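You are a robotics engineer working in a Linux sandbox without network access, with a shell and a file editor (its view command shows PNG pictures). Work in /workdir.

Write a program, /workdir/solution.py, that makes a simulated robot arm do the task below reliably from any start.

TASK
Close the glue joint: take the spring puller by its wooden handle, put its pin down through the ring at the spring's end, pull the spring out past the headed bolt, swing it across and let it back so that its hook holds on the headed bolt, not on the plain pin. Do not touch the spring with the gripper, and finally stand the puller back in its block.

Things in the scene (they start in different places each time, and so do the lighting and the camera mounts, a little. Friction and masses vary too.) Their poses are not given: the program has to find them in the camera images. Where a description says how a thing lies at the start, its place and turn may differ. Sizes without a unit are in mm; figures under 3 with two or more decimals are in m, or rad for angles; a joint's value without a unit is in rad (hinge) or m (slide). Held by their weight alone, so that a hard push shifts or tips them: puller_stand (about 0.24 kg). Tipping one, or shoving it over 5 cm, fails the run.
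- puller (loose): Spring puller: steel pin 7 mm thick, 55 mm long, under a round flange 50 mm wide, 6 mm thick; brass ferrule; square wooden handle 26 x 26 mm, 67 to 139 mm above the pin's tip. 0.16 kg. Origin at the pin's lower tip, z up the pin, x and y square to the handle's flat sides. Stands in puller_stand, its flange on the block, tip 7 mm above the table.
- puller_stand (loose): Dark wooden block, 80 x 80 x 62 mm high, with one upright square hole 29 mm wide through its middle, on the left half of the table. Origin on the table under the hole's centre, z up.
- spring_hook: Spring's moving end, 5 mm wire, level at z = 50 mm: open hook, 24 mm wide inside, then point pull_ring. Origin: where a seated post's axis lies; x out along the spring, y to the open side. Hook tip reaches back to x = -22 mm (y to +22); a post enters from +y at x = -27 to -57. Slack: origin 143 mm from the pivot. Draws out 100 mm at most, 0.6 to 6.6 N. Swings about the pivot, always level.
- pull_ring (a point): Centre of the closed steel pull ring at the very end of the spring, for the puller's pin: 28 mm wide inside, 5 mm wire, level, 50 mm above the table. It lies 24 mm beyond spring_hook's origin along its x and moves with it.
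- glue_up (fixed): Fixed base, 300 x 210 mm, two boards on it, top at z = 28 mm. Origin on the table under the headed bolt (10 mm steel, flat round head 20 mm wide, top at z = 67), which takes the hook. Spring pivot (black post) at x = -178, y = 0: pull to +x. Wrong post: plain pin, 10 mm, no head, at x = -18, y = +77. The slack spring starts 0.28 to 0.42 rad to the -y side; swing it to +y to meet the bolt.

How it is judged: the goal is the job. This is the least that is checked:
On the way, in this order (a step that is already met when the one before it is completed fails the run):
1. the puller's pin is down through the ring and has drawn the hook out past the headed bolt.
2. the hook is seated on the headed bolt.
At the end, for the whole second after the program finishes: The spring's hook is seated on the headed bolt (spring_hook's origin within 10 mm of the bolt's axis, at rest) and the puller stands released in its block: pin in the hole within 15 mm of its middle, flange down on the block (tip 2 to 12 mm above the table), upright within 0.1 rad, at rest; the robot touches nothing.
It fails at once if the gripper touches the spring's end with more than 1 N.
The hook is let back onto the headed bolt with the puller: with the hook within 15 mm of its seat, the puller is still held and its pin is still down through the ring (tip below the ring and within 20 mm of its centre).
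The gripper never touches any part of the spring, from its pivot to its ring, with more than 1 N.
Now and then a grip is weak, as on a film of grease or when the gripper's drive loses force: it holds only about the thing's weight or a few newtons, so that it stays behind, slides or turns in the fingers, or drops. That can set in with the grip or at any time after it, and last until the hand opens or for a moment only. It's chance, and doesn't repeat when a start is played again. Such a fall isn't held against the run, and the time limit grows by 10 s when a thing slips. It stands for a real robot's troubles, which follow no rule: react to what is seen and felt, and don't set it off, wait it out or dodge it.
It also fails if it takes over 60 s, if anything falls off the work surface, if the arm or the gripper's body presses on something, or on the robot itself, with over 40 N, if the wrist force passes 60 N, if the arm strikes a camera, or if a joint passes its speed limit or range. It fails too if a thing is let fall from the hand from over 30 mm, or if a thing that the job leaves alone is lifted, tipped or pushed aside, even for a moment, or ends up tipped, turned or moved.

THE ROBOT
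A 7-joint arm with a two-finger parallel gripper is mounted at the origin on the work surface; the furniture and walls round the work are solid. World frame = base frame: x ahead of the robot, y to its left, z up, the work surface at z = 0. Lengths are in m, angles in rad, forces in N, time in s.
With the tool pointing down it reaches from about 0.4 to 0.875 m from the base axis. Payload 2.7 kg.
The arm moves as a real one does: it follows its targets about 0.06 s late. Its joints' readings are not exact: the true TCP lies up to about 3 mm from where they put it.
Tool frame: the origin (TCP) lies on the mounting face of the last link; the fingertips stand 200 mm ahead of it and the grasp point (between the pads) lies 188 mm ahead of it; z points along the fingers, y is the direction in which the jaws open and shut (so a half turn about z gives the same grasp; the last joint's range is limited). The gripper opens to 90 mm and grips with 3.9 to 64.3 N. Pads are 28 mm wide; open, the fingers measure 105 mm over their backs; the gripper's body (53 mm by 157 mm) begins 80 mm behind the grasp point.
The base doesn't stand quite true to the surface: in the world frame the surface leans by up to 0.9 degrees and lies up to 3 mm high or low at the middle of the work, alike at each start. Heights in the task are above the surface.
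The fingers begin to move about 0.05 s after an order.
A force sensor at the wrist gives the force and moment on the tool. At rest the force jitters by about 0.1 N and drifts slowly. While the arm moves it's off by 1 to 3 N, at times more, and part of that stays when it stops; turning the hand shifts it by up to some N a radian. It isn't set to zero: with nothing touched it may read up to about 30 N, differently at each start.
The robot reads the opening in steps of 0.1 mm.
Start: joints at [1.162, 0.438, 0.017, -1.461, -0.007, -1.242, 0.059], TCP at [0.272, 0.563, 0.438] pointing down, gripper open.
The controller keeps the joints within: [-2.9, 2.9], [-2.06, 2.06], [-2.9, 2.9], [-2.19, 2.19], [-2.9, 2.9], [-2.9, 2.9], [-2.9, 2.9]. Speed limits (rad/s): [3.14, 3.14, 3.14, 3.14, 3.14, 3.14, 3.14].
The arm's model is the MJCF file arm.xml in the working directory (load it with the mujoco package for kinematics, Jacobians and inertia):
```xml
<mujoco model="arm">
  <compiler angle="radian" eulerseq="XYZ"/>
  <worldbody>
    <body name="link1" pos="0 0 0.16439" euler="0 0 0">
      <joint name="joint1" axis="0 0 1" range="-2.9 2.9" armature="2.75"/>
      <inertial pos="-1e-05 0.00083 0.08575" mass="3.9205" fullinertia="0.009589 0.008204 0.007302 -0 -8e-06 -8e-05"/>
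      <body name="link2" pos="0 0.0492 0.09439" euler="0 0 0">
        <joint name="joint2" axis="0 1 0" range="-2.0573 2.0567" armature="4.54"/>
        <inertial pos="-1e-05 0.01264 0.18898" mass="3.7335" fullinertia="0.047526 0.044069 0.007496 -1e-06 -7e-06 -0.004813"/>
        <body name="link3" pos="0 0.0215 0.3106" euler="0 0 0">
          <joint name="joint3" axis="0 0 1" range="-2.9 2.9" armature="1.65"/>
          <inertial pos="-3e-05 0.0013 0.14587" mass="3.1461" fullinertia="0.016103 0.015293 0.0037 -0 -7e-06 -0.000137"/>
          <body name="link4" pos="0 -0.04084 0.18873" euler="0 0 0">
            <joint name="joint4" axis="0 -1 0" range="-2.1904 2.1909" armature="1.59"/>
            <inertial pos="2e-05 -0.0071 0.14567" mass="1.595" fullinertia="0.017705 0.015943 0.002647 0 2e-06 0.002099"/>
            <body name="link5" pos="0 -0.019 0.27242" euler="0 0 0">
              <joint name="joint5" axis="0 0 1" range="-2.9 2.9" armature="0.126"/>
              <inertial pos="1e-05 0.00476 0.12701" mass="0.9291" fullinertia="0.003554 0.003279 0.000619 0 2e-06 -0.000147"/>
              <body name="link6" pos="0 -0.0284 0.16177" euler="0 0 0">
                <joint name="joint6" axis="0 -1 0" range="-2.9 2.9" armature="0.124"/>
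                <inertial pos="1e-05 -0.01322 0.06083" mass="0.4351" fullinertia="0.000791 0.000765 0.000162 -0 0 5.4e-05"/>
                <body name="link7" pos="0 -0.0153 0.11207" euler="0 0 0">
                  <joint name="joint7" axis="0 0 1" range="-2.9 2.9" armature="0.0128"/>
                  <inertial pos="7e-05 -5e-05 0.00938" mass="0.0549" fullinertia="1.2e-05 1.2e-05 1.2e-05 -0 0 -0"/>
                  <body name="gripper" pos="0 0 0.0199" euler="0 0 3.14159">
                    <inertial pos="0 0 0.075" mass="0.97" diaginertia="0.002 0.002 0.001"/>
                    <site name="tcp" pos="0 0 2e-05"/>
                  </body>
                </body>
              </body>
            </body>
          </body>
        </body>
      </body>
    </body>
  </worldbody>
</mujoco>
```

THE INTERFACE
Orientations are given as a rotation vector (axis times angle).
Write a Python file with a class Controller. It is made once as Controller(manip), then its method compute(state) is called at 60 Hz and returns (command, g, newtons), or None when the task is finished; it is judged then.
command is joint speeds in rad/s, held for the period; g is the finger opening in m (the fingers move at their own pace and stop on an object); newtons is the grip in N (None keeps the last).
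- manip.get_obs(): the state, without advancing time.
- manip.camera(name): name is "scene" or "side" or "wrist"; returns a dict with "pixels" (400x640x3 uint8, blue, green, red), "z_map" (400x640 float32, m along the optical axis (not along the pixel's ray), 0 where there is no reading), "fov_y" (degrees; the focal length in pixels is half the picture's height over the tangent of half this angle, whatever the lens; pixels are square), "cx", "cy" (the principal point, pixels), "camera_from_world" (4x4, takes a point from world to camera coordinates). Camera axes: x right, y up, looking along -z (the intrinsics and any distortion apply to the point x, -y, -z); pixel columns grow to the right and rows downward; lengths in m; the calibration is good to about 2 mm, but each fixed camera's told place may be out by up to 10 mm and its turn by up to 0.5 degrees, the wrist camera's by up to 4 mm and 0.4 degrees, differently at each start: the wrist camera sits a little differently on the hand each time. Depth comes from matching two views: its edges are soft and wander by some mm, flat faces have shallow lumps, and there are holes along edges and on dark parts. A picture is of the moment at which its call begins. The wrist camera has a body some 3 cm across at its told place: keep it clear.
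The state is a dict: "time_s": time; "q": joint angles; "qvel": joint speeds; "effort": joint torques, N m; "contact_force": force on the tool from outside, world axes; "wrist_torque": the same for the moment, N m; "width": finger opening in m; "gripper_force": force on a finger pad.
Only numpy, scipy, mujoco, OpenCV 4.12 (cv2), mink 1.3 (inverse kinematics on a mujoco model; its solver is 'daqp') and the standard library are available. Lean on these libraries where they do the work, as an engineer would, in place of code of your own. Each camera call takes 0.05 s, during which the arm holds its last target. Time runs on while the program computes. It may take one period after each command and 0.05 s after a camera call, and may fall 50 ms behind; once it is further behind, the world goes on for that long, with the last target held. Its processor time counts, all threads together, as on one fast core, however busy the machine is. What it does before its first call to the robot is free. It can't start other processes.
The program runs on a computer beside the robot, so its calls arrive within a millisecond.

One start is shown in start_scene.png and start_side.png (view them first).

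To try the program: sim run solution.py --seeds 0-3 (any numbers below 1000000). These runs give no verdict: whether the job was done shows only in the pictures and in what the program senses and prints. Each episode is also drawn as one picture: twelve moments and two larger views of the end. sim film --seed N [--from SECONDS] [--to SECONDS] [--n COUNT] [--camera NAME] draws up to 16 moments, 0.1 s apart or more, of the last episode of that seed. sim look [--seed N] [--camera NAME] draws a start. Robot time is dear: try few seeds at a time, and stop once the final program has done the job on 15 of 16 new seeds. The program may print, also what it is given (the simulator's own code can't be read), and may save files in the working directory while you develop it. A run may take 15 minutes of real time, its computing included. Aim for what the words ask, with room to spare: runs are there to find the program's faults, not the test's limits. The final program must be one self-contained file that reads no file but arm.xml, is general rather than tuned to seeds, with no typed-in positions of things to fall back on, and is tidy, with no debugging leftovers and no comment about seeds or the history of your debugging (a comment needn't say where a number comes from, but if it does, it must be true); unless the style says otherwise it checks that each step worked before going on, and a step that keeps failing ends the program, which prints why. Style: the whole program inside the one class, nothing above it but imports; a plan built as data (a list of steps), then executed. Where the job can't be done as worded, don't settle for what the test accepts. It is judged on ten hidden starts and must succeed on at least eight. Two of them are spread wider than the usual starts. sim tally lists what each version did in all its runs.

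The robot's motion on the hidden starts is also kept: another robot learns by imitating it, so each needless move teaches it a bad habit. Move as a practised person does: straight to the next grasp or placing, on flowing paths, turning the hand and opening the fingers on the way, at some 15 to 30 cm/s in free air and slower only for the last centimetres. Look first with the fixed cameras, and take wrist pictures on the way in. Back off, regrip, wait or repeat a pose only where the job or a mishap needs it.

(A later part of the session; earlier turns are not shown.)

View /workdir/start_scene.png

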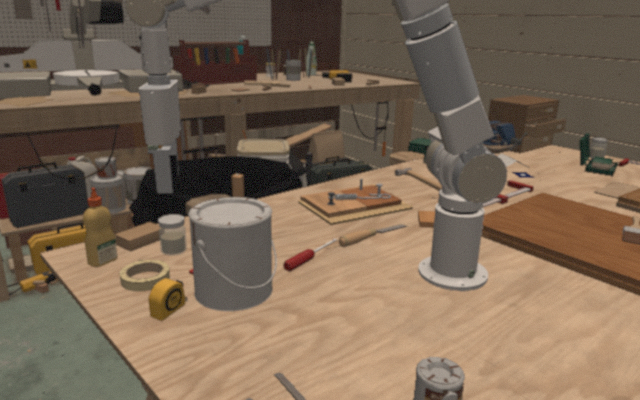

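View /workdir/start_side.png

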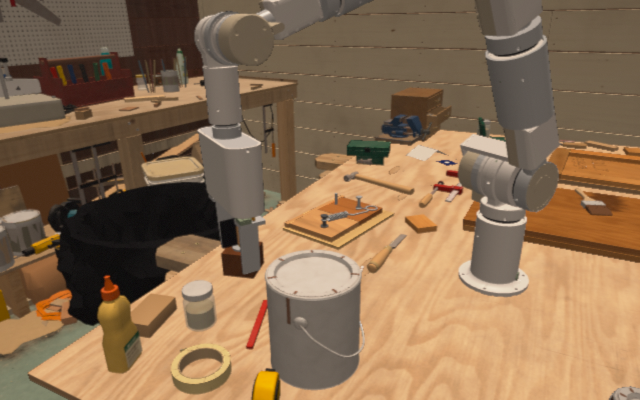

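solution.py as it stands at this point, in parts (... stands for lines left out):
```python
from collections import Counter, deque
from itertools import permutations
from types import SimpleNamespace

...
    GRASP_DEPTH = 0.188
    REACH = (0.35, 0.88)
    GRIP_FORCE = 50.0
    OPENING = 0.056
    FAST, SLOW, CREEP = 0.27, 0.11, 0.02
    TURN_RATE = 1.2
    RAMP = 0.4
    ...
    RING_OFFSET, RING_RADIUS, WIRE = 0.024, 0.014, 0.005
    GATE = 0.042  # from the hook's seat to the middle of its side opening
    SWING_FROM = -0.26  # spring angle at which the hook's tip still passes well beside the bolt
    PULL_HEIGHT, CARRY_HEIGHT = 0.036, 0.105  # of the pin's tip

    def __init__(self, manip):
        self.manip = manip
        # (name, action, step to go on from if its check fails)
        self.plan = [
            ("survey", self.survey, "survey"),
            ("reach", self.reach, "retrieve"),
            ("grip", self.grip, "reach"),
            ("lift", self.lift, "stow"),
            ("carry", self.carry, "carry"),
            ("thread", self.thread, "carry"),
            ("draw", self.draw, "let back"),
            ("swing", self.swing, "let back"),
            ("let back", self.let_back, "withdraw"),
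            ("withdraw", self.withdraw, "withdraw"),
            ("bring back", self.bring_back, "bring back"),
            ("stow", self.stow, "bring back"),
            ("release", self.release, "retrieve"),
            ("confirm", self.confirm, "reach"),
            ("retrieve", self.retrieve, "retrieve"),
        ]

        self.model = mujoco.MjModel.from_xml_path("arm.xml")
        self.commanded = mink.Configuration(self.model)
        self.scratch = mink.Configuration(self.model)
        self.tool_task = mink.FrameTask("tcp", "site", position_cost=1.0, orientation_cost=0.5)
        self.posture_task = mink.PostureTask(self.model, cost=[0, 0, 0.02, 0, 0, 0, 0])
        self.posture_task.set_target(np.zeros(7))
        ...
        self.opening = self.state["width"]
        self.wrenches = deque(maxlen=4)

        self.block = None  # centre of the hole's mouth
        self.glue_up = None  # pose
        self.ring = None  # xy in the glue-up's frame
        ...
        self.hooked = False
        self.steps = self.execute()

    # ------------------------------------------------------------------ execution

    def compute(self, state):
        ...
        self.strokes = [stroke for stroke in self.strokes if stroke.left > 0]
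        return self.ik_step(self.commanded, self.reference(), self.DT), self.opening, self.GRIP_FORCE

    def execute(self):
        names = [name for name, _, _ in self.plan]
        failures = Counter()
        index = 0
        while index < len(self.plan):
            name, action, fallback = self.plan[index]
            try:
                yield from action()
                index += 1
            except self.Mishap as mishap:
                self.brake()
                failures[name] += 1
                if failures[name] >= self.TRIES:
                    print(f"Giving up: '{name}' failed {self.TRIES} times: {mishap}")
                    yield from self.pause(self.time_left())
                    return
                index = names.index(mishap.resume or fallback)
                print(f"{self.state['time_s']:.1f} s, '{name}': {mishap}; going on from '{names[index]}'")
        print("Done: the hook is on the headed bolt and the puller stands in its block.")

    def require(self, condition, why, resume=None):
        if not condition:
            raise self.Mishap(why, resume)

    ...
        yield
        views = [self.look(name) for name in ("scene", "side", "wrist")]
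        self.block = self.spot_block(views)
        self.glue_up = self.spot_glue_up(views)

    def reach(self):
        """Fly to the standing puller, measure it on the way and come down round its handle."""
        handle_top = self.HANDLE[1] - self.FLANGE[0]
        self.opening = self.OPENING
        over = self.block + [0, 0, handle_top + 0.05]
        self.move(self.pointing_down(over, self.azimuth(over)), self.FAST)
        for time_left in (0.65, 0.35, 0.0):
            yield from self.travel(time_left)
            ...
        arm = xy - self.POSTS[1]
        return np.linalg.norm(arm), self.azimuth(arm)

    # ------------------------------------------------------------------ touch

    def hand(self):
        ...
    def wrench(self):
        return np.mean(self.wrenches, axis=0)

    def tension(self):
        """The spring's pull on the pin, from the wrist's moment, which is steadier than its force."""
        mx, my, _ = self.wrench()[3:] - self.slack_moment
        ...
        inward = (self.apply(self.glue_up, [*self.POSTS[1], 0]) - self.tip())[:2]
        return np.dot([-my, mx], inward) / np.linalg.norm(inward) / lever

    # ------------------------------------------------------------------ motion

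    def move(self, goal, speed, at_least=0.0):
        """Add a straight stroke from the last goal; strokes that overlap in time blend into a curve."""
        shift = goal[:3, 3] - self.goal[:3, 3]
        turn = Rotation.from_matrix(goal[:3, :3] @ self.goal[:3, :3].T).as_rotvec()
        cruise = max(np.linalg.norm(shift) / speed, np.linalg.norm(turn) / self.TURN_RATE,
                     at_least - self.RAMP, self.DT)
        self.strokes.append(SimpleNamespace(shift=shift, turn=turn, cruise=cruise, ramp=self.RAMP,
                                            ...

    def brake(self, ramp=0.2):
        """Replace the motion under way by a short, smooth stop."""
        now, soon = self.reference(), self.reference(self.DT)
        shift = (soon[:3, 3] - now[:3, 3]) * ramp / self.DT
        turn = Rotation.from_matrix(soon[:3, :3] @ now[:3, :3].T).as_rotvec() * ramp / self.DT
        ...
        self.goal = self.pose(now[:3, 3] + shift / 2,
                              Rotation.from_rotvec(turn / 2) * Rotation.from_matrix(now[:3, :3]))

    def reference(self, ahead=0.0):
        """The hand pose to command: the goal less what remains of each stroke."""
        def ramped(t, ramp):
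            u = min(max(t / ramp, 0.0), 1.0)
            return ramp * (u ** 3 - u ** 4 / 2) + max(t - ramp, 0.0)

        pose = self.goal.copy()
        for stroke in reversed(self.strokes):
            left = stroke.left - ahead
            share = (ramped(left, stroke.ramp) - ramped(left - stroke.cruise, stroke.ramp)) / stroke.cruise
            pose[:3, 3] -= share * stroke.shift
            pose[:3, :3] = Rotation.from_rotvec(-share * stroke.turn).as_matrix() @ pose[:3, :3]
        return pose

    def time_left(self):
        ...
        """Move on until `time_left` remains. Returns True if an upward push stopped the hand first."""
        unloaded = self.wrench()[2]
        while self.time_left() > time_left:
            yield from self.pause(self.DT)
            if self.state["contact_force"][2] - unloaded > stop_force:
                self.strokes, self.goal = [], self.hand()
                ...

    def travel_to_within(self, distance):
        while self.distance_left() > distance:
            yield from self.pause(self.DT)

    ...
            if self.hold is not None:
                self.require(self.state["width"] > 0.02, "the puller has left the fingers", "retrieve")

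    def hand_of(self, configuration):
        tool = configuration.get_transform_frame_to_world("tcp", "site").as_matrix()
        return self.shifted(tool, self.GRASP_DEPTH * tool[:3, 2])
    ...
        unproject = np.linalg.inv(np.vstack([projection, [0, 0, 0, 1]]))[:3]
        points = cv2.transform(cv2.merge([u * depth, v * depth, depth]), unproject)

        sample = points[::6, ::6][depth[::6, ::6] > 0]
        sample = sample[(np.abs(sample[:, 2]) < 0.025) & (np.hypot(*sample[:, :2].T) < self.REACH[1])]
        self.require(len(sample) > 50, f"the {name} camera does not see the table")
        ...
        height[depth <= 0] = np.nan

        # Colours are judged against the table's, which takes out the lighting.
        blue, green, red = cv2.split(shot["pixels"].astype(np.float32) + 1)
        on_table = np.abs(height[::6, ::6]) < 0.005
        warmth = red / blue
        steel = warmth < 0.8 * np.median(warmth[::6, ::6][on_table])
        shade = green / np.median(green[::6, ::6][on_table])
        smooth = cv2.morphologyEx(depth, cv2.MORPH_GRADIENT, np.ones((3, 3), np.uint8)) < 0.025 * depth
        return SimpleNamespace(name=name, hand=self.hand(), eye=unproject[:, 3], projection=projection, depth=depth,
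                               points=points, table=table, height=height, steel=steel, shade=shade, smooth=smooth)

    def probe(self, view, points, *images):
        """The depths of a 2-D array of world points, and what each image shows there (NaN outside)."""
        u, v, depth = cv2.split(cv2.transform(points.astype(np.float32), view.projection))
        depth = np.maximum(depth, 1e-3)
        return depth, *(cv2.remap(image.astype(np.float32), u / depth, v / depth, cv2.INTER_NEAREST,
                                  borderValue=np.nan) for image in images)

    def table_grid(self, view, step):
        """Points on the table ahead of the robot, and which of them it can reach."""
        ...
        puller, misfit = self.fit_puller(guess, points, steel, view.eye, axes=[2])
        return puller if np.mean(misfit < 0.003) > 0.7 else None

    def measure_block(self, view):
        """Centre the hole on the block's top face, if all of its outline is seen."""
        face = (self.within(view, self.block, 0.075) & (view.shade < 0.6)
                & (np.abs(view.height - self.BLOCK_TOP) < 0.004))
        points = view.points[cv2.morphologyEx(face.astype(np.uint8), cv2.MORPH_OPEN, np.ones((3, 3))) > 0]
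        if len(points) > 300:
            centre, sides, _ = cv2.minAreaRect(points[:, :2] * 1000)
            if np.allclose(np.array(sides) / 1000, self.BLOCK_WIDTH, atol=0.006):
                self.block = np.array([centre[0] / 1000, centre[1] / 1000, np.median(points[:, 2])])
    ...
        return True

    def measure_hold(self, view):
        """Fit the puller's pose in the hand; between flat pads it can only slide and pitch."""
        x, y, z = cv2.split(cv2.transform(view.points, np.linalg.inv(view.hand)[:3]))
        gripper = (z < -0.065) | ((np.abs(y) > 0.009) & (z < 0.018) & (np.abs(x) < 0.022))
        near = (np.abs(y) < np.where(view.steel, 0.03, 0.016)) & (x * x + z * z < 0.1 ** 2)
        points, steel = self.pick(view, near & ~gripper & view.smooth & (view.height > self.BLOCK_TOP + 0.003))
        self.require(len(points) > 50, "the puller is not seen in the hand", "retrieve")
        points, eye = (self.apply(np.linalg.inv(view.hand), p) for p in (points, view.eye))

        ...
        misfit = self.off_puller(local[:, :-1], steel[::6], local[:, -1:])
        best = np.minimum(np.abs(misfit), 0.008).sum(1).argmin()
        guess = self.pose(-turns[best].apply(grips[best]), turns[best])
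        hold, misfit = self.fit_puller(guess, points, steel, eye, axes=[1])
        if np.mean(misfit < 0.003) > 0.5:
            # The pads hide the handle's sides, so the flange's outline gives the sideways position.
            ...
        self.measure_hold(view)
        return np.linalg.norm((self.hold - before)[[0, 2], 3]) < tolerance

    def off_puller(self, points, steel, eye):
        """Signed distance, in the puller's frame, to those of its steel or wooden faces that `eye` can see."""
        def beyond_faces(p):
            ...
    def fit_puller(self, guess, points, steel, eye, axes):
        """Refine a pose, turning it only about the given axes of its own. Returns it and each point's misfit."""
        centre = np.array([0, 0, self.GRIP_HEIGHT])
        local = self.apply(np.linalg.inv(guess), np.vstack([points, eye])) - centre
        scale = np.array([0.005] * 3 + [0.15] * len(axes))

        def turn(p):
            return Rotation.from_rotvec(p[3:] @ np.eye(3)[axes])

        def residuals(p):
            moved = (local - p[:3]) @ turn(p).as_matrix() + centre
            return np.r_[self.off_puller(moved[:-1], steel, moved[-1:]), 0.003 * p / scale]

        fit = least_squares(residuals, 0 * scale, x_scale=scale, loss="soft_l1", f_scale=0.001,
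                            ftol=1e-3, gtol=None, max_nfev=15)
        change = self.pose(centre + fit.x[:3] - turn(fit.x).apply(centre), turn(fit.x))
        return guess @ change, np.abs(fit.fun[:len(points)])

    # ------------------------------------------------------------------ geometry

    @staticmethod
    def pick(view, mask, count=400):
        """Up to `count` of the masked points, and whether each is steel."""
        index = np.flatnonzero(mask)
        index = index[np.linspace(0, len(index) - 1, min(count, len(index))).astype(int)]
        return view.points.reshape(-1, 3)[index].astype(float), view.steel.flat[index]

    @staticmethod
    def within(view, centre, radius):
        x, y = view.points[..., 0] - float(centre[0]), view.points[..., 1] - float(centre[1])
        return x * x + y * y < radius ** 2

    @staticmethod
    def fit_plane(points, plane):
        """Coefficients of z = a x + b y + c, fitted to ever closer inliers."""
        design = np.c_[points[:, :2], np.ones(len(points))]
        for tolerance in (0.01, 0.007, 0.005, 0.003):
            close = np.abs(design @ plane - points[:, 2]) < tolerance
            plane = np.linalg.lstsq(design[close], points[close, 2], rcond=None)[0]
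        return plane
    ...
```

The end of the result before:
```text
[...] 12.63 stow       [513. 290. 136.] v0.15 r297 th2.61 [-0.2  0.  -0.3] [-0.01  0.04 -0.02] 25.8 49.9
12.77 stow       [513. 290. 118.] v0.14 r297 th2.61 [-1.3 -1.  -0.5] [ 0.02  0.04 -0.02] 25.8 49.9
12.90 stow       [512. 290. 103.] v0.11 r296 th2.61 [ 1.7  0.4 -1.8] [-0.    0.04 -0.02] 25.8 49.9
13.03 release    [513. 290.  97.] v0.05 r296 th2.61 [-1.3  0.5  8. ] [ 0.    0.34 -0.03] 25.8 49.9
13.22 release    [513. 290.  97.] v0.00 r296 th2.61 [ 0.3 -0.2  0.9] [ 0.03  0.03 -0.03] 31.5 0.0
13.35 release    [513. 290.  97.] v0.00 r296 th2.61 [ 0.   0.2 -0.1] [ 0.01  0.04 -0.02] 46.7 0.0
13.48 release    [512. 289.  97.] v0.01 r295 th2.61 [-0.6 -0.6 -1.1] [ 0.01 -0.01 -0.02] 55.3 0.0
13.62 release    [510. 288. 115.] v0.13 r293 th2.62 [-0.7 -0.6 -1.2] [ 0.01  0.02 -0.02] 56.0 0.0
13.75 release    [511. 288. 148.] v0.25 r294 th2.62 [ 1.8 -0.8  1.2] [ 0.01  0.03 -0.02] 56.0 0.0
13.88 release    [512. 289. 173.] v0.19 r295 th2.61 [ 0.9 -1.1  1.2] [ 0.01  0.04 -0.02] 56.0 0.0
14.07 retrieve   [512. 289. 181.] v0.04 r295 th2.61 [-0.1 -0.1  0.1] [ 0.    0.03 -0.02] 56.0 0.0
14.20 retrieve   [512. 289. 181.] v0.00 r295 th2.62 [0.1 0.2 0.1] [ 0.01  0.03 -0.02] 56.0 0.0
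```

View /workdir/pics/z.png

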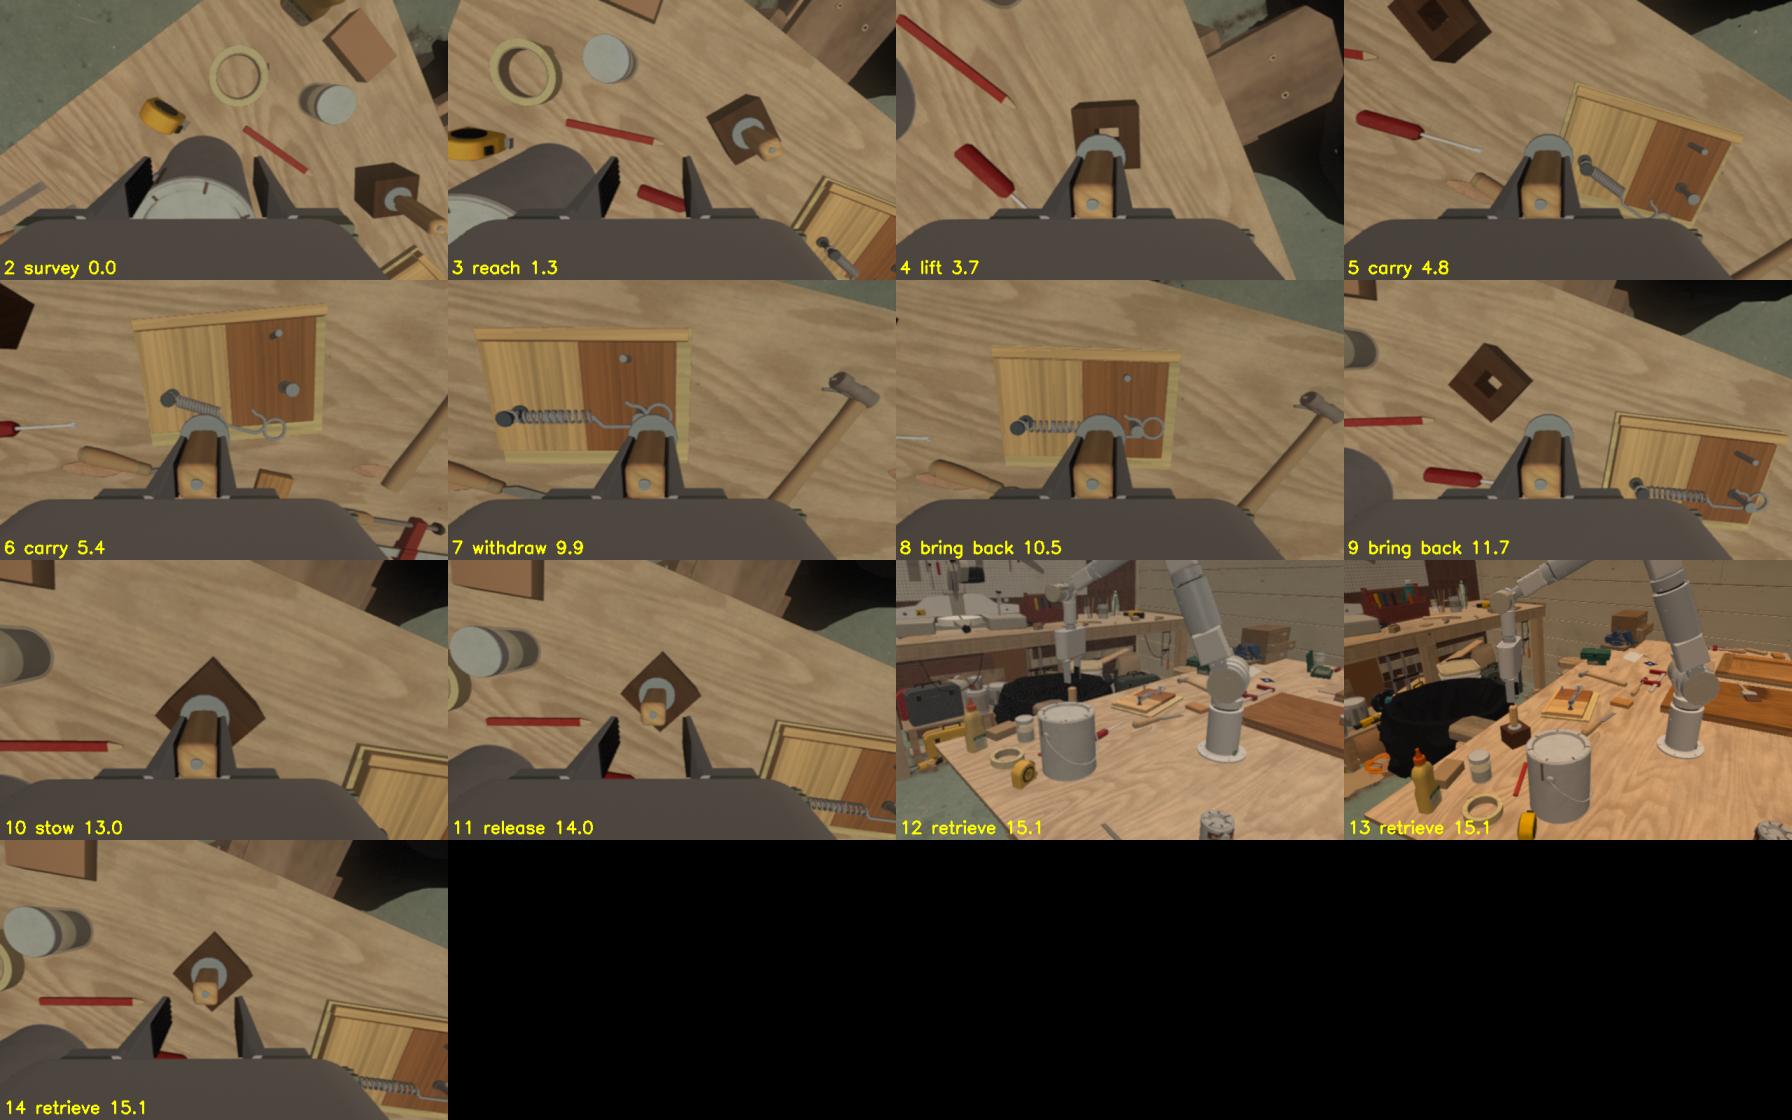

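```bash
cd /workdir; cp solution.py v1.py; cat > ed.py <<'E'
s=open('solution.py').read()
def rep(a,b):
    global s
    assert s.count(a)==1,(s.count(a),a); s=s.replace(a,b)
def span(a,b,new):
    global s
    i=s.index(a); j=s.index(b,i); s=s[:i]+new+s[j:]
def done(): open('solution.py','w').write(s)
E
python - <<'E'
from ed import *
span('        # (name, action, step','        self.model =','''        self.plan = [
            # name, action, next step, step to go on from if a check fails
            ("survey", self.survey, "reach", "survey"),
            ("reach", self.reach, "grip", "search"),
            ("grip", self.grip, "lift", "reach"),
            ("lift", self.lift, "carry", "stow"),
            ("carry", self.carry, "thread", "carry"),
            ("thread", self.thread, "draw", "withdraw"),
            ("draw", self.draw, "swing", "withdraw"),
            ("swing", self.swing, "let back", "withdraw"),
            ("let back", self.let_back, "withdraw", "withdraw"),
            ("withdraw", self.withdraw, "bring back", "withdraw"),
            ("bring back", self.bring_back, "stow", "withdraw"),
            ("stow", self.stow, "release", "withdraw"),
            ("release", self.release, "confirm", "search"),
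            ("confirm", self.confirm, None, "reach"),
            # Only for a puller that has left the fingers:
            ("search", self.search, "pick up", "search"),
            ("pick up", self.pick_up, "bring back", "search"),
        ]

''')
span('        self.block = None','    # ------------------------------------------------------------------ execution','''        self.tables = {}  # the table's plane and colour, as each camera last saw it
        self.clutter = None  # points on the tall things round the work
        self.block = None  # centre of the hole's mouth
        self.glue_up = None  # pose
        self.ring = None  # xy in the glue-up's frame
        self.hold = None  # the puller's pose in the hand, while it is held
        self.stow_yaw = None
        self.fallen = None  # a fallen puller's pose, and the view it was found in
        self.viewpoints = []
        self.slack_moment = None
        self.spring_angle = None
        self.hooked = False  # the hook was last seen or felt on the bolt
        self.eased_on = False  # it was let back onto the bolt with the puller
        self.steps = self.execute()

''')
span('    def execute(self)','    def require(','''    def execute(self):
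        steps = {name: rest for name, *rest in self.plan}
        failures = Counter()
        name = self.plan[0][0]
        while name is not None:
            action, following, fallback = steps[name]
            try:
                yield from action()
            except self.Mishap as mishap:
                self.brake()
                failures[name] += 1
                if failures[name] >= self.TRIES:
                    print(f"Giving up: '{name}' failed {self.TRIES} times: {mishap}")
                    while self.strokes:
                        yield
                    return
                following = mishap.resume or fallback
                print(f"{self.state['time_s']:.1f} s, '{name}': {mishap}; going on from '{following}'")
            name = following
        print("Done: the hook is on the headed bolt and the puller stands in its block.")

''')
rep("TRIES = 3","TRIES = 4")
rep('''        self.glue_up = self.spot_glue_up(views)
''','''        self.glue_up = self.spot_glue_up(views)
        self.clutter = np.vstack([self.pick(view, view.smooth & (view.height > 0.075) & (view.height < 0.2)
                                            & self.within(view, self.block, 0.5)
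                                            & ~self.within(view, self.block, 0.1), 1000)[0] for view in views])
''')
span('        self.move(self.pointing_down(over, self.azimuth(over))','    # ------------------------------------------------------------------ touch','''        arrived = np.linalg.norm(self.goal[:3, 3] - over) < 0.04 and self.goal[2, 2] < -0.99
        if not arrived:
            self.move(self.pointing_down(over, self.azimuth(over)), self.FAST)
        for distance in (0.18, 0.09, 0.0):
            yield from self.travel_to_within(distance)
            yield from self.travel(0.9)
            view = self.look("wrist")
            puller = self.find_standing_puller(view)
            if puller is not None:
                break
        self.require(puller is not None, "no puller is seen standing in the block")
        self.block = self.apply(puller, [0, 0, self.FLANGE[0]])
        self.measure_block(view)

        grasp = self.apply(puller, [0, 0, self.GRIP_HEIGHT])
        self.stow_yaw = self.nearest_turn(self.azimuth(puller[:, 0]), np.pi / 2, self.azimuth(self.goal[:, 0]))
        self.amend(self.pointing_down([*grasp[:2], self.goal[2, 3]], self.stow_yaw))
        yield from self.travel(0.45)
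        self.move(self.pointing_down(grasp, self.stow_yaw), 0.18)
        blocked = yield from self.travel(0.1, stop_force=10.0)
        if blocked:
            yield from self.rise(over[2] - self.goal[2, 3])
        self.require(not blocked, "the fingers met something on the way down", "reach")

    def grip(self):
        yield from self.close_fingers(again="grip")
        self.hold = self.hold_at(self.GRIP_HEIGHT, 0.0)

    def lift(self):
        """Draw the pin out of the block, and see that the puller comes along before moving off."""
        self.move(self.shifted(self.goal, [0, 0, self.CARRY_HEIGHT]), 0.22)
        yield from self.travel(0.35)
        self.require_sound_hold(self.look("wrist"), 0.01, "stow")

    def carry(self):
        """Bring the pin over the ring, measuring the posts and the ring on the way."""
        self.stow_yaw = self.azimuth(self.block)
        expected = self.SLACK_RING if self.ring is None else self.polar(self.ring)
        self.move(self.over_spring(*expected, self.CARRY_HEIGHT), self.FAST)
        seen = False
        for distance in (0.21, 0.1):
            yield from self.travel_to_within(distance)
            seen |= yield from self.aim_at_ring()
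        if not seen:
            self.move(self.over_spring(*self.BESIDE_SPRING, self.CARRY_HEIGHT + 0.03), self.FAST)
            yield from self.travel()
            seen = yield from self.aim_at_ring()
        self.require(seen, "the posts and the ring are not all seen")
        yield from self.travel(0.35)

    def thread(self):
        """Put the pin down through the ring."""
        radius, self.spring_angle = self.polar(self.ring)
        self.move(self.over_spring(radius, self.spring_angle, self.PULL_HEIGHT), self.SLOW)
        blocked = yield from self.travel(0.12, stop_force=7.0)
        if blocked:
            yield from self.withdraw()
        self.require(not blocked, "the pin did not go down through the ring", "carry")
        self.require(self.grip_is_firm(), "the grip has gone weak")
        self.slack_moment = self.wrench()[3:]

    def draw(self):
        """Pull the spring out until the hook's side opening is level with the bolt."""
        self.spring_angle = 0.0 if self.hooked else min(self.SWING_FROM, self.spring_angle + 0.1)
        yield from self.pull_to(self.drawn_radius(), self.SLOW, 0.3, "draw")
        yield from self.require_spring_on_pin()

    def swing(self):
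        """Swing the drawn spring across, so that the bolt enters the hook from the side."""
        self.spring_angle = 0.0
        yield from self.pull_to(self.drawn_radius(), self.SLOW, 0.2, "swing")
        yield from self.require_spring_on_pin()

    def let_back(self):
        """Ease the spring back until the bolt takes its pull and the pin stands free in the ring."""
        radius, _ = self.polar([self.RING_OFFSET, 0.0])
        yield from self.pull_to(radius, 0.07, 0.5, "let back")
        self.require(self.tension() > 1.2, "the spring came off the pin")
        yield from self.travel(0.05)
        self.hooked = self.eased_on = self.tension() < 1.2
        self.require(self.hooked, "the bolt did not take the spring's pull", "draw")

    def withdraw(self):
        """Lift until the pin's tip is seen to be clear of the posts and the block."""
        for _ in range(2):
            missing = self.glue_up[2, 3] + self.CARRY_HEIGHT - (self.goal @ self.hold)[2, 3]
            if missing > 0.015:
                yield from self.rise(missing)
                self.measure_hold(self.look("wrist"))

    def bring_back(self):
        """Carry the puller over its block, checking the hook and the hole on the way."""
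        height = self.CARRY_HEIGHT - self.BLOCK_TOP
        self.move(self.over_block(height), self.FAST)
        checks = [(0.1, self.measure_block)]
        if self.ring is not None and self.distance_left() > 0.3:
            checks.insert(0, (self.distance_left() - 0.09, self.measure_ring))
        for distance, measure in checks:
            yield from self.travel_to_within(distance)
            view = self.look("wrist")
            self.measure_hold(view)
            measure(view)
            self.require((self.goal @ self.hold)[2, 3] > self.block[2] + 0.015, "the puller has slid down")
            self.amend(self.over_block(height))
        yield from self.travel(0.3)

    def stow(self):
        """Lower the pin into the hole until the flange is felt on the block."""
        self.move(self.over_block(0.008 - self.FLANGE[0]), 0.14)
        blocked = yield from self.travel(0.3, stop_force=7.0)
        if not blocked:
            self.move(self.over_block(-0.004 - self.FLANGE[0]), self.CREEP)
            yield from self.travel(stop_force=4.0)
        self.measure_hold(self.look("wrist"))
        self.require(self.tip()[2] < self.block[2] - self.FLANGE[0] + 0.012, "the pin did not go into the hole")

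    def release(self):
        """Let go, back off along the fingers and see that the puller stands."""
        clear = self.HANDLE[1] - np.linalg.norm(self.hold[:3, 3]) + 0.04
        yield from self.open_fingers()
        self.move(self.shifted(self.goal, self.goal[:3, 2] * clear / min(self.goal[2, 2], -0.7)), self.FAST)
        yield from self.travel(0.05)
        self.require(self.is_stowed(self.look("wrist")), "the puller does not stand in its block")

    def confirm(self):
        self.require(self.hooked and self.eased_on, "the hook has yet to be let onto the headed bolt")
        yield

    def search(self):
        """Look down on the place where the puller was lost, and then round about it."""
        if not self.viewpoints:
            lost = self.pointing_down([*self.goal[:2, 3], self.SEARCH_HEIGHT], self.azimuth(self.goal[:, 3]))
            self.viewpoints = [self.shifted(lost, lost[:3, :3] @ shift) for shift in
                               ([-0.04, 0, 0], [-0.1, 0.06, -0.05], [-0.08, -0.12, -0.05], [0.05, 0.12, -0.05])]
        yield from self.open_fingers()
        yield from self.rise(max(0.0, 0.19 - self.goal[2, 3]))
        view = self.look("wrist")
        if not self.is_stowed(view):
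            self.move(self.viewpoints.pop(0), self.FAST, at_least=1.0)
            yield from self.travel()
            view = self.look("wrist")
        if self.measure_posts(view):
            self.measure_ring(view)
        stowed = self.is_stowed(view)
        puller = None if stowed else self.find_fallen_puller(view)
        self.require(stowed or puller is not None, "the puller is not seen")
        self.fallen, self.viewpoints = (puller, view), []
        self.require(not stowed, "the puller has stayed in its block", "confirm")

    def pick_up(self):
        """Take the fallen puller with the hand aslant, so that it can be stood in its block."""
        (above, grasp, free, lifted), hold = self.plan_pick_up(*self.fallen)
        self.opening = self.NARROW_OPENING
        self.move(above, self.FAST)
        yield from self.travel(0.25)
        self.move(self.shifted(grasp, -0.015 * grasp[:3, 2]), 0.16)
        blocked = yield from self.travel(0.3, stop_force=10.0)
        self.require(not blocked, "the fingers met something on the way down")
        self.move(grasp, 0.04)
        yield from self.travel(stop_force=6.0)
        yield from self.close_fingers(again="search")
        self.hold = hold
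        for goal, speed in ((free, self.SLOW), (lifted, self.FAST)):
            self.move(goal, speed)
            yield from self.travel(self.RAMP)
        self.measure_hold(self.look("wrist"))

    # ------------------------------------------------------------------ parts of steps

    def close_fingers(self, again):
        """Close on the handle; if the grip is weak, open and go on from the step `again`."""
        self.opening = 0.0
        widths = deque(maxlen=round(0.3 / self.DT))
        firm = 0
        for _ in range(round(2.0 / self.DT)):
            yield
            widths.append(self.state["width"])
            firm = firm + 1 if self.grip_is_firm() else 0
            if firm >= 3:
                return
            if len(widths) == widths.maxlen and np.ptp(widths) < 0.0003:
                break
        on_flats = self.is_on_flats()
        yield from self.open_fingers()
        self.require(on_flats, "the fingers did not close on the handle's flats")
        raise self.Mishap("the grip is weak", again)

    def open_fingers(self):
        self.hold = None
        self.opening = self.OPENING
        for _ in range(round(1.0 / self.DT)):
            if self.state["width"] > self.OPENING - 0.018:
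                return
            yield

    def rise(self, height):
        self.move(self.shifted(self.goal, [0, 0, height]), 0.2)
        yield from self.travel(0.27)

    def aim_at_ring(self):
        """Steer for the ring if a new picture shows it and the posts. Returns whether it did."""
        view = self.look("wrist")
        self.require_sound_hold(view, 0.006, "withdraw")
        yield
        seen = self.measure_posts(view) and self.measure_ring(view)
        if seen:
            self.amend(self.over_spring(*self.polar(self.ring), self.CARRY_HEIGHT))
        return seen

    def require_sound_hold(self, view, tolerance, resume):
        self.require(self.measure_hold(view) < tolerance, "the puller slid in the fingers", resume)
        self.require(self.grip_is_firm(), "the grip has gone weak", resume)

    def pull_to(self, radius, speed, time_left, again):
        """Lead the ring with the pin; if the pin snags, free it and go on from the step `again`."""
        start = self.polar(self.apply(np.linalg.inv(self.glue_up), self.tip())[:2])
        self.move(self.over_spring(radius, self.spring_angle, self.PULL_HEIGHT), speed)
        while self.time_left() > time_left:
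            yield from self.tick()
            if np.linalg.norm(self.pin_force()) > 10.0 or self.tension() < -3.0:
                self.halt()
                self.measure_hold(self.look("wrist"))
                self.move(self.over_spring(*start, self.PULL_HEIGHT), self.SLOW)
                yield from self.travel()
                raise self.Mishap("the pin snagged", again)

    def require_spring_on_pin(self):
        """Feel that the spring still pulls, and make up for any slide of the puller in the fingers."""
        self.require(self.tension() > 1.5, "no pull of the spring is felt")
        before = self.hold
        if self.measure_hold(self.look("wrist")) < 0.004:
            self.hold = before
        else:
            self.move(self.over_spring(self.drawn_radius(), self.spring_angle, self.PULL_HEIGHT), self.SLOW)
            yield from self.travel(0.2)

    def plan_pick_up(self, puller, view):
        """The easiest hand poses that take the fallen puller and let it be stowed, and the hold they give."""
        points, steel = self.pick(view, view.smooth & (view.height > 0.008) & (view.height < 0.18)
                                  & self.within(view, puller[:, 3], 0.3), 12000)
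        local = self.apply(np.linalg.inv(puller), np.vstack([points, view.eye]))
        others = np.abs(self.off_puller(local[:-1], steel, local[-1:])) > 0.007
        obstacles = np.vstack([points[others], self.clutter])

        axis = puller[:3, 2]
        if axis[2] > 0.85:
            frames = [puller @ self.pose([0, 0, 0], Rotation.from_euler("z", k * np.pi / 2)) for k in range(4)]
        else:
            frames = [self.pose(puller[:3, 3], Rotation.from_euler("zyz", [roll, np.arccos(axis[2]),
                                                                          self.azimuth(axis)]))
                      for roll in (0, np.pi)]
        options = []
        for frame, along, pitch in product(frames, (0.097, 0.112, 0.127), np.arange(-1.4, 1.41, 0.2)):
            hold = self.hold_at(along, pitch)
            grasp = frame @ np.linalg.inv(hold)
            slant = np.arccos(np.clip(-grasp[2, 2], -1, 1))
            if slant < 1.0:
                tips = self.apply(grasp, [[-0.014, 0, 0.012], [0.014, 0, 0.012]])
                lowest = np.min(tips[:, 2] - tips[:, :2] @ view.table[:2] - view.table[2])
                grasp = self.shifted(grasp, [0, 0, max(0.0, 0.005 - lowest)])
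                cost = max(slant, abs(pitch)) + 5 * along + 0.1 * self.count_collisions(grasp, obstacles)
                options.append((cost, grasp, hold))

        plans = []
        for cost, grasp, hold in sorted(options, key=lambda option: option[0]):
            if len(plans) >= 3:
                break
            above = self.shifted(grasp, -0.09 * grasp[:3, 2] + [0, 0, 0.03])
            free = self.shifted(grasp, 0.05 * axis if axis[2] > 0.25 else [0, 0, 0.02])
            lifted = self.shifted(free, [0, 0, self.SEARCH_HEIGHT - free[2, 3]])
            path = [above, grasp, free, lifted]
            joints, effort = self.rehearse(self.commanded.q, path)
            if joints is None:
                continue
            stows = []
            for yaw in self.azimuth(self.block) + np.arange(8) * np.pi / 4:
                over, down = (self.holding_upright(self.block + [0, 0, z], yaw, hold) for z in (0.05, -0.06))
                if self.count_collisions(down, self.clutter) < 3:
                    stows.append((self.rehearse(joints, [over, down, self.shifted(down, -0.12 * down[:3, 2])])[1],
                                  yaw))
            stow_effort, yaw = min(stows, default=(np.inf, None))
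            if np.isfinite(stow_effort):
                plans.append((cost + 0.1 * (effort + stow_effort), path, hold, yaw))
        self.require(plans, "the fallen puller lies out of the hand's reach")
        _, path, hold, self.stow_yaw = min(plans, key=lambda plan: plan[0])
        return path, hold

    def count_collisions(self, hand, points):
        """How many of the points lie in or just by the open fingers, the gripper, its camera or the wrist."""
        x, y, z = self.apply(np.linalg.inv(hand), points).T
        out = np.abs(y) - self.NARROW_OPENING / 2
        fingers = (np.abs(x) < 0.018) & (z < 0.015) & (z > -0.08) & (out > -0.006) & (out < 0.014 - 0.2 * z)
        body = (np.abs(x) < 0.035) & (np.abs(y) < 0.087) & (z < -0.072) & (z > -0.2)
        camera = np.hypot(np.hypot(x - 0.08, y), z + 0.17) < 0.045
        wrist = (np.hypot(x, y) < 0.08) & (z <= -0.2) & (z > -0.4)
        return np.count_nonzero(fingers | body | camera | wrist)

    def drawn_radius(self):
        """From the pivot to the pin when the bolt faces the middle of the hook's opening."""
        return -self.POSTS[1, 0] + self.GATE + self.RING_OFFSET + self.RING_RADIUS - self.PIN_RADIUS

    def over_spring(self, radius, angle, height):
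        """Hand pose with the tip at polar coordinates about the pivot and a pad facing the pull."""
        xy = self.POSTS[1] + radius * np.array([np.cos(angle), np.sin(angle)])
        across = self.nearest_turn(self.azimuth(self.glue_up[:, 1]), np.pi, self.azimuth(self.glue_up[:, 3]))
        return self.holding_upright(self.apply(self.glue_up, [*xy, height]), across + angle, self.hold)

    def over_block(self, height):
        return self.holding_upright(self.block + [0, 0, height], self.stow_yaw, self.hold)

    def holding_upright(self, tip, yaw, hold):
        return self.pose(tip, Rotation.from_euler("z", yaw)) @ np.linalg.inv(hold)

    def hold_at(self, along, pitch):
        """The puller's pose in a hand that grips it `along` above its tip, pitched about the jaws' axis."""
        turn = Rotation.from_euler("xy", [np.pi, pitch])
        return self.pose(-turn.apply([0, 0, along]), turn)

    def polar(self, xy):
        arm = xy - self.POSTS[1]
        return np.linalg.norm(arm), self.azimuth(arm)

''')
span('    def tension(self)','    # ------------------------------------------------------------------ motion','''    def pin_force(self):
        """The level force on the pin, from the wrist's moment, which is steadier than its force."""
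        mx, my, _ = self.wrench()[3:] - self.slack_moment
        return np.array([-my, mx]) / (self.GRASP_DEPTH + self.hold[2, 3] - self.RING_HEIGHT + self.PULL_HEIGHT)

    def tension(self):
        inward = (self.apply(self.glue_up, [*self.POSTS[1], 0]) - self.tip())[:2]
        return self.pin_force() @ inward / np.linalg.norm(inward)

    def is_on_flats(self):
        return abs(self.state["width"] - 2 * self.HANDLE_HALF) < 0.002

    def grip_is_firm(self):
        return self.is_on_flats() and self.state["gripper_force"] > 0.4 * self.GRIP_FORCE

''')
rep('''    def reference(self''','''    def halt(self):
        """Stop on the spot, taking back the lead that the targets have over the arm."""
        self.strokes, self.goal = [], self.hand()

    def reference(self''')
span('            yield from self.pause(self.DT)','    def hand_of','''            yield from self.tick()
            if self.state["contact_force"][2] - unloaded > stop_force:
                self.halt()
                return True
        return False

    def travel_to_within(self, distance):
        while self.distance_left() > distance:
            yield from self.tick()

    def tick(self):
        """Let one period pass, minding that a held puller stays between the fingers."""
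        yield
        self.require(self.hold is None or self.state["width"] > 0.02, "the puller has left the fingers", "search")

    def rehearse(self, joints, path):
        """Follow hand poses on the model. Returns the last joints and their travel, or (None, inf)."""
        self.scratch.update(joints)
        start, effort = self.hand_of(self.scratch), 0.0
        for goal in path:
            shift, turn = self.difference(start, goal)
            count = int(max(np.linalg.norm(shift) / 0.03, np.linalg.norm(turn) / 0.12)) + 1
            for share in np.arange(1, count + 1) / count:
                hand = self.advanced(start, share * shift, share * turn)
                effort += 0.1 * np.abs(self.ik_step(self.scratch, hand, 0.1)).max()
                astray = np.linalg.norm((self.hand_of(self.scratch) - hand)[:3, 3]) > 0.012
                if astray or np.any(np.abs(self.scratch.q) > self.ROOMY_JOINTS):
                    return None, np.inf
            start = goal
        return self.scratch.q, effort

''')
rep('''        shift = goal[:3, 3] - self.goal[:3, 3]
        turn = Rotation.from_matrix(goal[:3, :3] @ self.goal[:3, :3].T).as_rotvec()
''','''        shift, turn = self.difference(self.goal, goal)
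''')
span('        now, soon =','    def halt','''        now = self.reference()
        shift, turn = (change * ramp / self.DT for change in self.difference(now, self.reference(self.DT)))
        self.strokes = [SimpleNamespace(shift=shift, turn=turn, cruise=ramp, ramp=ramp, left=ramp)]
        self.goal = self.advanced(now, shift / 2, turn / 2)

''')
rep('''            pose[:3, 3] -= share * stroke.shift
            pose[:3, :3] = Rotation.from_rotvec(-share * stroke.turn).as_matrix() @ pose[:3, :3]
''','''            pose = self.advanced(pose, -share * stroke.shift, -share * stroke.turn)
''')
rep("pose = self.goal.copy()\n        for","pose = self.goal\n        for")
rep('''    @staticmethod
    def apply(''','''    def advanced(self, pose, shift, turn):
        pose = self.shifted(pose, shift)
        pose[:3, :3] = Rotation.from_rotvec(turn).as_matrix() @ pose[:3, :3]
        return pose

    @staticmethod
    def difference(start, end):
        """The shift and the rotation vector that lead from one pose to another."""
        return end[:3, 3] - start[:3, 3], Rotation.from_matrix(end[:3, :3] @ start[:3, :3].T).as_rotvec()

    @staticmethod
    def apply(''')
rep("import permutations","import permutations, product")
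rep("    OPENING = 0.056\n","    OPENING, NARROW_OPENING = 0.056, 0.046\n    ROOMY_JOINTS = np.array([2.7, 1.9, 2.7, 2.13, 2.7, 2.0, 2.75])  # off the limits, wrist not folded up\n")
rep('''  # of the pin's tip
''','''  # of the pin's tip
    SEARCH_HEIGHT = 0.21  # of the hand
    SLACK_RING, BESIDE_SPRING = (0.167, -0.35), (0.12, -0.9)  # radius and angle about the pivot
''')
span('        sample = points[::6','        smooth =','''        blue, green, red = cv2.split(shot["pixels"].astype(np.float32) + 1)
        warmth = red / blue

        sample = points[::6, ::6]
        low = (np.abs(sample[..., 2]) < 0.02) & (np.hypot(sample[..., 0], sample[..., 1]) < self.REACH[1])
        if np.count_nonzero(low) > 800:
            self.tables[name] = (self.fit_plane(sample[low]), np.median(warmth[::6, ::6][low]),
                                 np.median(green[::6, ::6][low]))
        self.require(name in self.tables, f"the {name} camera does not see the table")
        table, table_warmth, table_green = self.tables[name]
        height = cv2.transform(points, np.array([[-table[0], -table[1], 1, -table[2]]]))
        height[depth <= 0] = np.nan

        # Colours are judged against the table's, which takes out the lighting.
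        steel, shade = warmth < 0.8 * table_warmth, green / table_green
''')
rep("def fit_plane(points, plane):","def fit_plane(points):")
rep("np.ones(len(points))]\n","np.ones(len(points))]\n        plane = [0, 0, np.percentile(points[:, 2], 40)]\n")
span('    def measure_block','            centre, sides','''    def is_stowed(self, view):
        self.measure_block(view)
        puller = self.find_standing_puller(view)
        return puller is not None and np.linalg.norm(self.apply(puller, [0, 0, self.FLANGE[0]]) - self.block) < 0.013

    def find_fallen_puller(self, view):
        """The pose of the puller however it lies, or None."""
        height = np.clip(np.nan_to_num(view.height), 0, None)
        narrow = cv2.morphologyEx(cv2.medianBlur(height, 5), cv2.MORPH_TOPHAT, np.ones((45, 45), np.uint8)) > 0.012
        ridges = view.points[narrow & view.smooth & ~view.steel & (view.height < 0.18)
                             & self.within(view, view.hand[:, 3], 0.35)]
        if len(ridges) < 100:
            return None
        cells, counts = np.unique(np.round(ridges / 0.006), axis=0, return_counts=True)
        middles = 0.006 * cells[np.argsort(-counts)[:900]] - [0, 0, self.HANDLE_HALF]

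        guesses = []
        for lean, heading in product(np.arange(0.2, 2.3, 0.25), np.arange(0, 2 * np.pi, 0.2)):
            turn = Rotation.from_euler("yz", [lean, heading])
            tips = middles - turn.apply([0, 0, np.mean(self.HANDLE)])
            likeness = self.likeness(view, tips, turn)
            guesses.append((likeness.max(), self.pose(tips[likeness.argmax()], turn)))

        fits = []
        for _, pose in sorted(guesses, key=lambda guess: -guess[0])[:4]:
            points, steel = self.pick(view, view.smooth & (view.height > 0.008)
                                      & self.within(view, self.apply(pose, [0, 0, 0.07]), 0.08), 5000)
            for tolerance in (0.008, 0.004):
                local = self.apply(np.linalg.inv(pose), np.vstack([points, view.eye]))
                close = np.abs(self.off_puller(local[:-1], steel, local[-1:])) < tolerance
                pose, _ = self.fit_puller(pose, points[close], steel[close], view.eye, axes=[0, 1, 2])
            fits.append((self.likeness(view, pose[None, :3, 3], Rotation.from_matrix(pose[:3, :3]))[0], pose))
        likeness, pose = max(fits, key=lambda fit: fit[0])
        return pose if likeness > 0.6 else None

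    def likeness(self, view, tips, turn):
        """For each tip, how much (up to 1) the picture there looks like the puller turned by `turn`."""
        half = self.HANDLE_HALF
        parts = (np.vstack([self.circle(0.6 * half, z, 4) for z in (0.078, 0.095, 0.115, 0.133)]),
                 self.circle(0.85 * self.FLANGE_RADIUS, np.mean(self.FLANGE), 16),
                 np.linspace([0, 0, 0.005], [0, 0, 0.04], 4),
                 [[-half, side * 1.7 * half, z] for side in (-1, 1) for z in (0.085, 0.105, 0.125)],
                 self.circle(0.5 * half, self.HANDLE[1] + 0.018, 4) - [0.5 * half, 0, 0])
        depth, seen, steel = self.probe(view, tips[:, None] + turn.apply(np.vstack(parts)), view.depth, view.steel)
        gap, steel = np.where(seen > 0, seen - depth, np.nan), steel > 0
        handle, flange, pin, beside, beyond = np.split(np.arange(gap.shape[1]),
                                                       np.cumsum([len(part) for part in parts[:-1]]))
        wood, metal, air = ~steel & (gap < 0.002) & (gap > -0.04), steel & ~(np.abs(gap) > 0.015), ~(gap < 0.003)
        return (0.35 * wood[:, handle].mean(1) + 0.35 * np.minimum(1, 2 * metal[:, flange].mean(1))
                + 0.1 * (metal[:, pin].mean(1) + air[:, beside].mean(1) + air[:, beyond].mean(1)))

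    def measure_block(self, view):
        """Centre the hole on the block's top face, if all of its outline is seen."""
        face = (self.within(view, self.block, 0.1) & (view.shade < 0.6)
                & (np.abs(view.height - self.BLOCK_TOP) < 0.004))
        points = view.points[cv2.morphologyEx(face.astype(np.uint8), cv2.MORPH_OPEN, np.ones((3, 3))) > 0]
        if len(points) > 300:
            points = points[np.linalg.norm(points - points.mean(0), axis=1) < 0.9 * self.BLOCK_WIDTH]
''')
span('        hold, misfit = self.fit_puller(guess, points, steel, eye','    def off_puller','''        local = self.apply(np.linalg.inv(guess), np.vstack([points, eye]))
        close = np.abs(self.off_puller(local[:-1], steel, local[-1:])) < 0.012
        points, steel = points[close], steel[close]
        hold, misfit = self.fit_puller(guess, points, steel, eye, axes=[1])
        if np.count_nonzero(misfit < 0.003) < 0.4 * len(close):
            return 0.0
        # The pads hide the handle's sides, so the flange's outline gives the sideways position.
        across = points[steel & (misfit < 0.005), 1]
        whole = len(across) > 0 and np.ptp(across) > 1.6 * self.FLANGE_RADIUS
        hold[1, 3] = (across.min() + across.max()) / 2 if whole else self.hold[1, 3]
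        before, self.hold = self.hold, hold
        return np.linalg.norm((hold - before)[[0, 2], 3])

''')
rep('''in the hand; between flat pads it can only slide and pitch."""''','''between the pads, where it can slide and pitch. Returns how far its tip moved."""''')
rep('"the puller is not seen in the hand", "retrieve"','"the puller is not seen in the hand", "search"')
rep("image.astype(np.float32), u /","np.asarray(image, np.float32), u /")
done()
E
cat > fault.py <<'E'

_Dev = Controller
class Controller(_Dev):
    """Test only: lets go of the puller, or weakens the grip, at a chosen moment."""
    fired = None; over = False
    def tamper(s, r):
        if not s.rec.pics: return r
        k = abs(int(s.rec.pics[0][2]['camera_from_world'][0][3] * 1e6))
        ids = [283107, 329356, 290737, 310031, 309661, 331877]
        tag, dt, kind, dur = FAULTS[(ids.index(k) if k in ids else k) % len(FAULTS)]; t = s.state['time_s']
        if s.fired is None and s.tag == tag and t - s.t0 >= dt: s.fired = t; print('FAULT', tag, dt, kind, round(t, 2))
        if s.fired is None: return r
        if r[1] > 0: s.over = True
        if s.over or t - s.fired > dur: return r
        return (r[0], .03, r[2]) if kind == 'drop' else (r[0], r[1], 3.9)
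E
cat > mk.sh <<'E'
(cat solution.py hook.py fault.py; echo "FAULTS=$1") > devf.py
E
sh mk.sh "[('carry',.7,'drop',.4),('bring back',.6,'drop',.4),('swing',.2,'drop',.4),('draw',.6,'weak',99)]"; sim run devf.py --seeds 0-3
```

```text
seed 0: ran (31.78 s, 0.45 s of it while the program computed)
  peaks (forces smoothed over 0.04 s; joint_speed as a share of its limit): {'wrist_N': 5.57, 'joint_speed': 0.65}
  printed:
    FAULT carry 0.7 drop 4.07
    4.7 s, 'carry': the puller has left the fingers; going on from 'search'
    15.5 s, 'confirm': the hook has yet to be let onto the headed bolt; going on from 'reach'
    Done: the hook is on the headed bolt and the puller stands in its block.
    283107 gfmin 0 survey 0.0|reach 2.4|grip 2.8|lift 3.4|search 6.2|pick up 11.0|bring back 12.7 ring[-16. -51.] hold[-80.   0.  56.]|stow 14.5|release 15.5|reach 17.9|grip 18.3|lift 18.8|carry 21.1 ring[-18. -51.] hold[-2.  2. 92.]|thread 22.0|draw 22.9 T=4.3|swing 23.8 T=5.5|let back 24.9 T=0.1|withdraw 25.4|bring back 27.9 ring[26.  0.] hold[-2.  1. 93.]|stow 29.4|release 30.4|confirm 30.4
seed 1: ran (19.98 s, 2.2 s of it while the program computed)
  peaks (forces smoothed over 0.04 s; joint_speed as a share of its limit): {'wrist_N': 5.82, 'joint_speed': 0.38}
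  printed:
    FAULT bring back 0.6 drop 10.37
    10.9 s, 'bring back': the puller has left the fingers; going on from 'search'
    12.5 s, 'pick up': the fallen puller lies out of the hand's reach; going on from 'search'
    14.2 s, 'pick up': the fallen puller lies out of the hand's reach; going on from 'search'
    16.1 s, 'pick up': the fallen puller lies out of the hand's reach; going on from 'search'
    Giving up: 'pick up' failed 4 times: the fallen puller lies out of the hand's reach
    329356 gfmin 0 survey 0.0|reach 2.5|grip 2.9|lift 3.4|carry 5.3 ring[-23. -63.] hold[-3. -4. 93.]|thread 6.2|draw 7.2 T=4.6|swing 8.1 T=5.6|let back 9.2 T=0.0|withdraw 9.7|search 12.5|search 14.2|search 16.1|search 17.9
seed 2: ran (15.03 s, 0.05 s of it while the program computed)
  peaks (forces smoothed over 0.04 s; joint_speed as a share of its limit): {'wrist_N': 9.95, 'joint_speed': 0.35}
  printed:
    FAULT swing 0.2 drop 7.05
    Done: the hook is on the headed bolt and the puller stands in its block.
    290737 gfmin 7 survey 0.0|reach 2.4|grip 2.8|lift 3.3|carry 5.0 ring[-18. -57.] hold[-1.  1. 96.]|thread 6.0|draw 6.8 T=4.5|swing 7.7 T=5.6|let back 8.8 T=0.2|withdraw 9.3|bring back 11.3 ring[24.  0.] hold[-2.  1. 96.]|stow 12.8|release 13.7|confirm 13.7
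seed 3: ran (29.0 s, 0.05 s of it while the program computed)
  peaks (forces smoothed over 0.04 s; joint_speed as a share of its limit): {'wrist_N': 10.85, 'joint_speed': 0.38}
  printed:
    FAULT draw 0.6 weak 6.8
    9.3 s, 'let back': the spring came off the pin; going on from 'withdraw'
    14.4 s, 'confirm': the hook has yet to be let onto the headed bolt; going on from 'reach'
    Done: the hook is on the headed bolt and the puller stands in its block.
    310031 gfmin 3 survey 0.0|reach 2.3|grip 2.6|lift 3.2|carry 5.3 ring[-25. -67.] hold[-5.  0. 94.]|thread 6.2|draw 7.4 T=2.5|swing 8.6 T=1.6|withdraw 9.8|bring back 12.2 ring[-25. -67.] hold[-22.   0. 116.]|stow 13.6|release 14.4|reach 15.5|grip 15.9|lift 16.4|carry 18.5 ring[-12. -23.] hold[-1. -1. 94.]|thread 19.4|draw 20.4 T=4.5|swing 21.2 T=5.9|let back 22.4 T=0.1|withdraw 22.9|bring back 25.2 ring[25. -1.] hold[-2. -1. 94.]|stow 26.7|release 27.6|confirm 27.6
seed 0 drawn, picture: /workdir/pics/film_17_0.png
seed 1 drawn, picture: /workdir/pics/film_17_1.png
seed 2 drawn, picture: /workdir/pics/film_17_2.png
seed 3 drawn, picture: /workdir/pics/film_17_3.png
4 run
```

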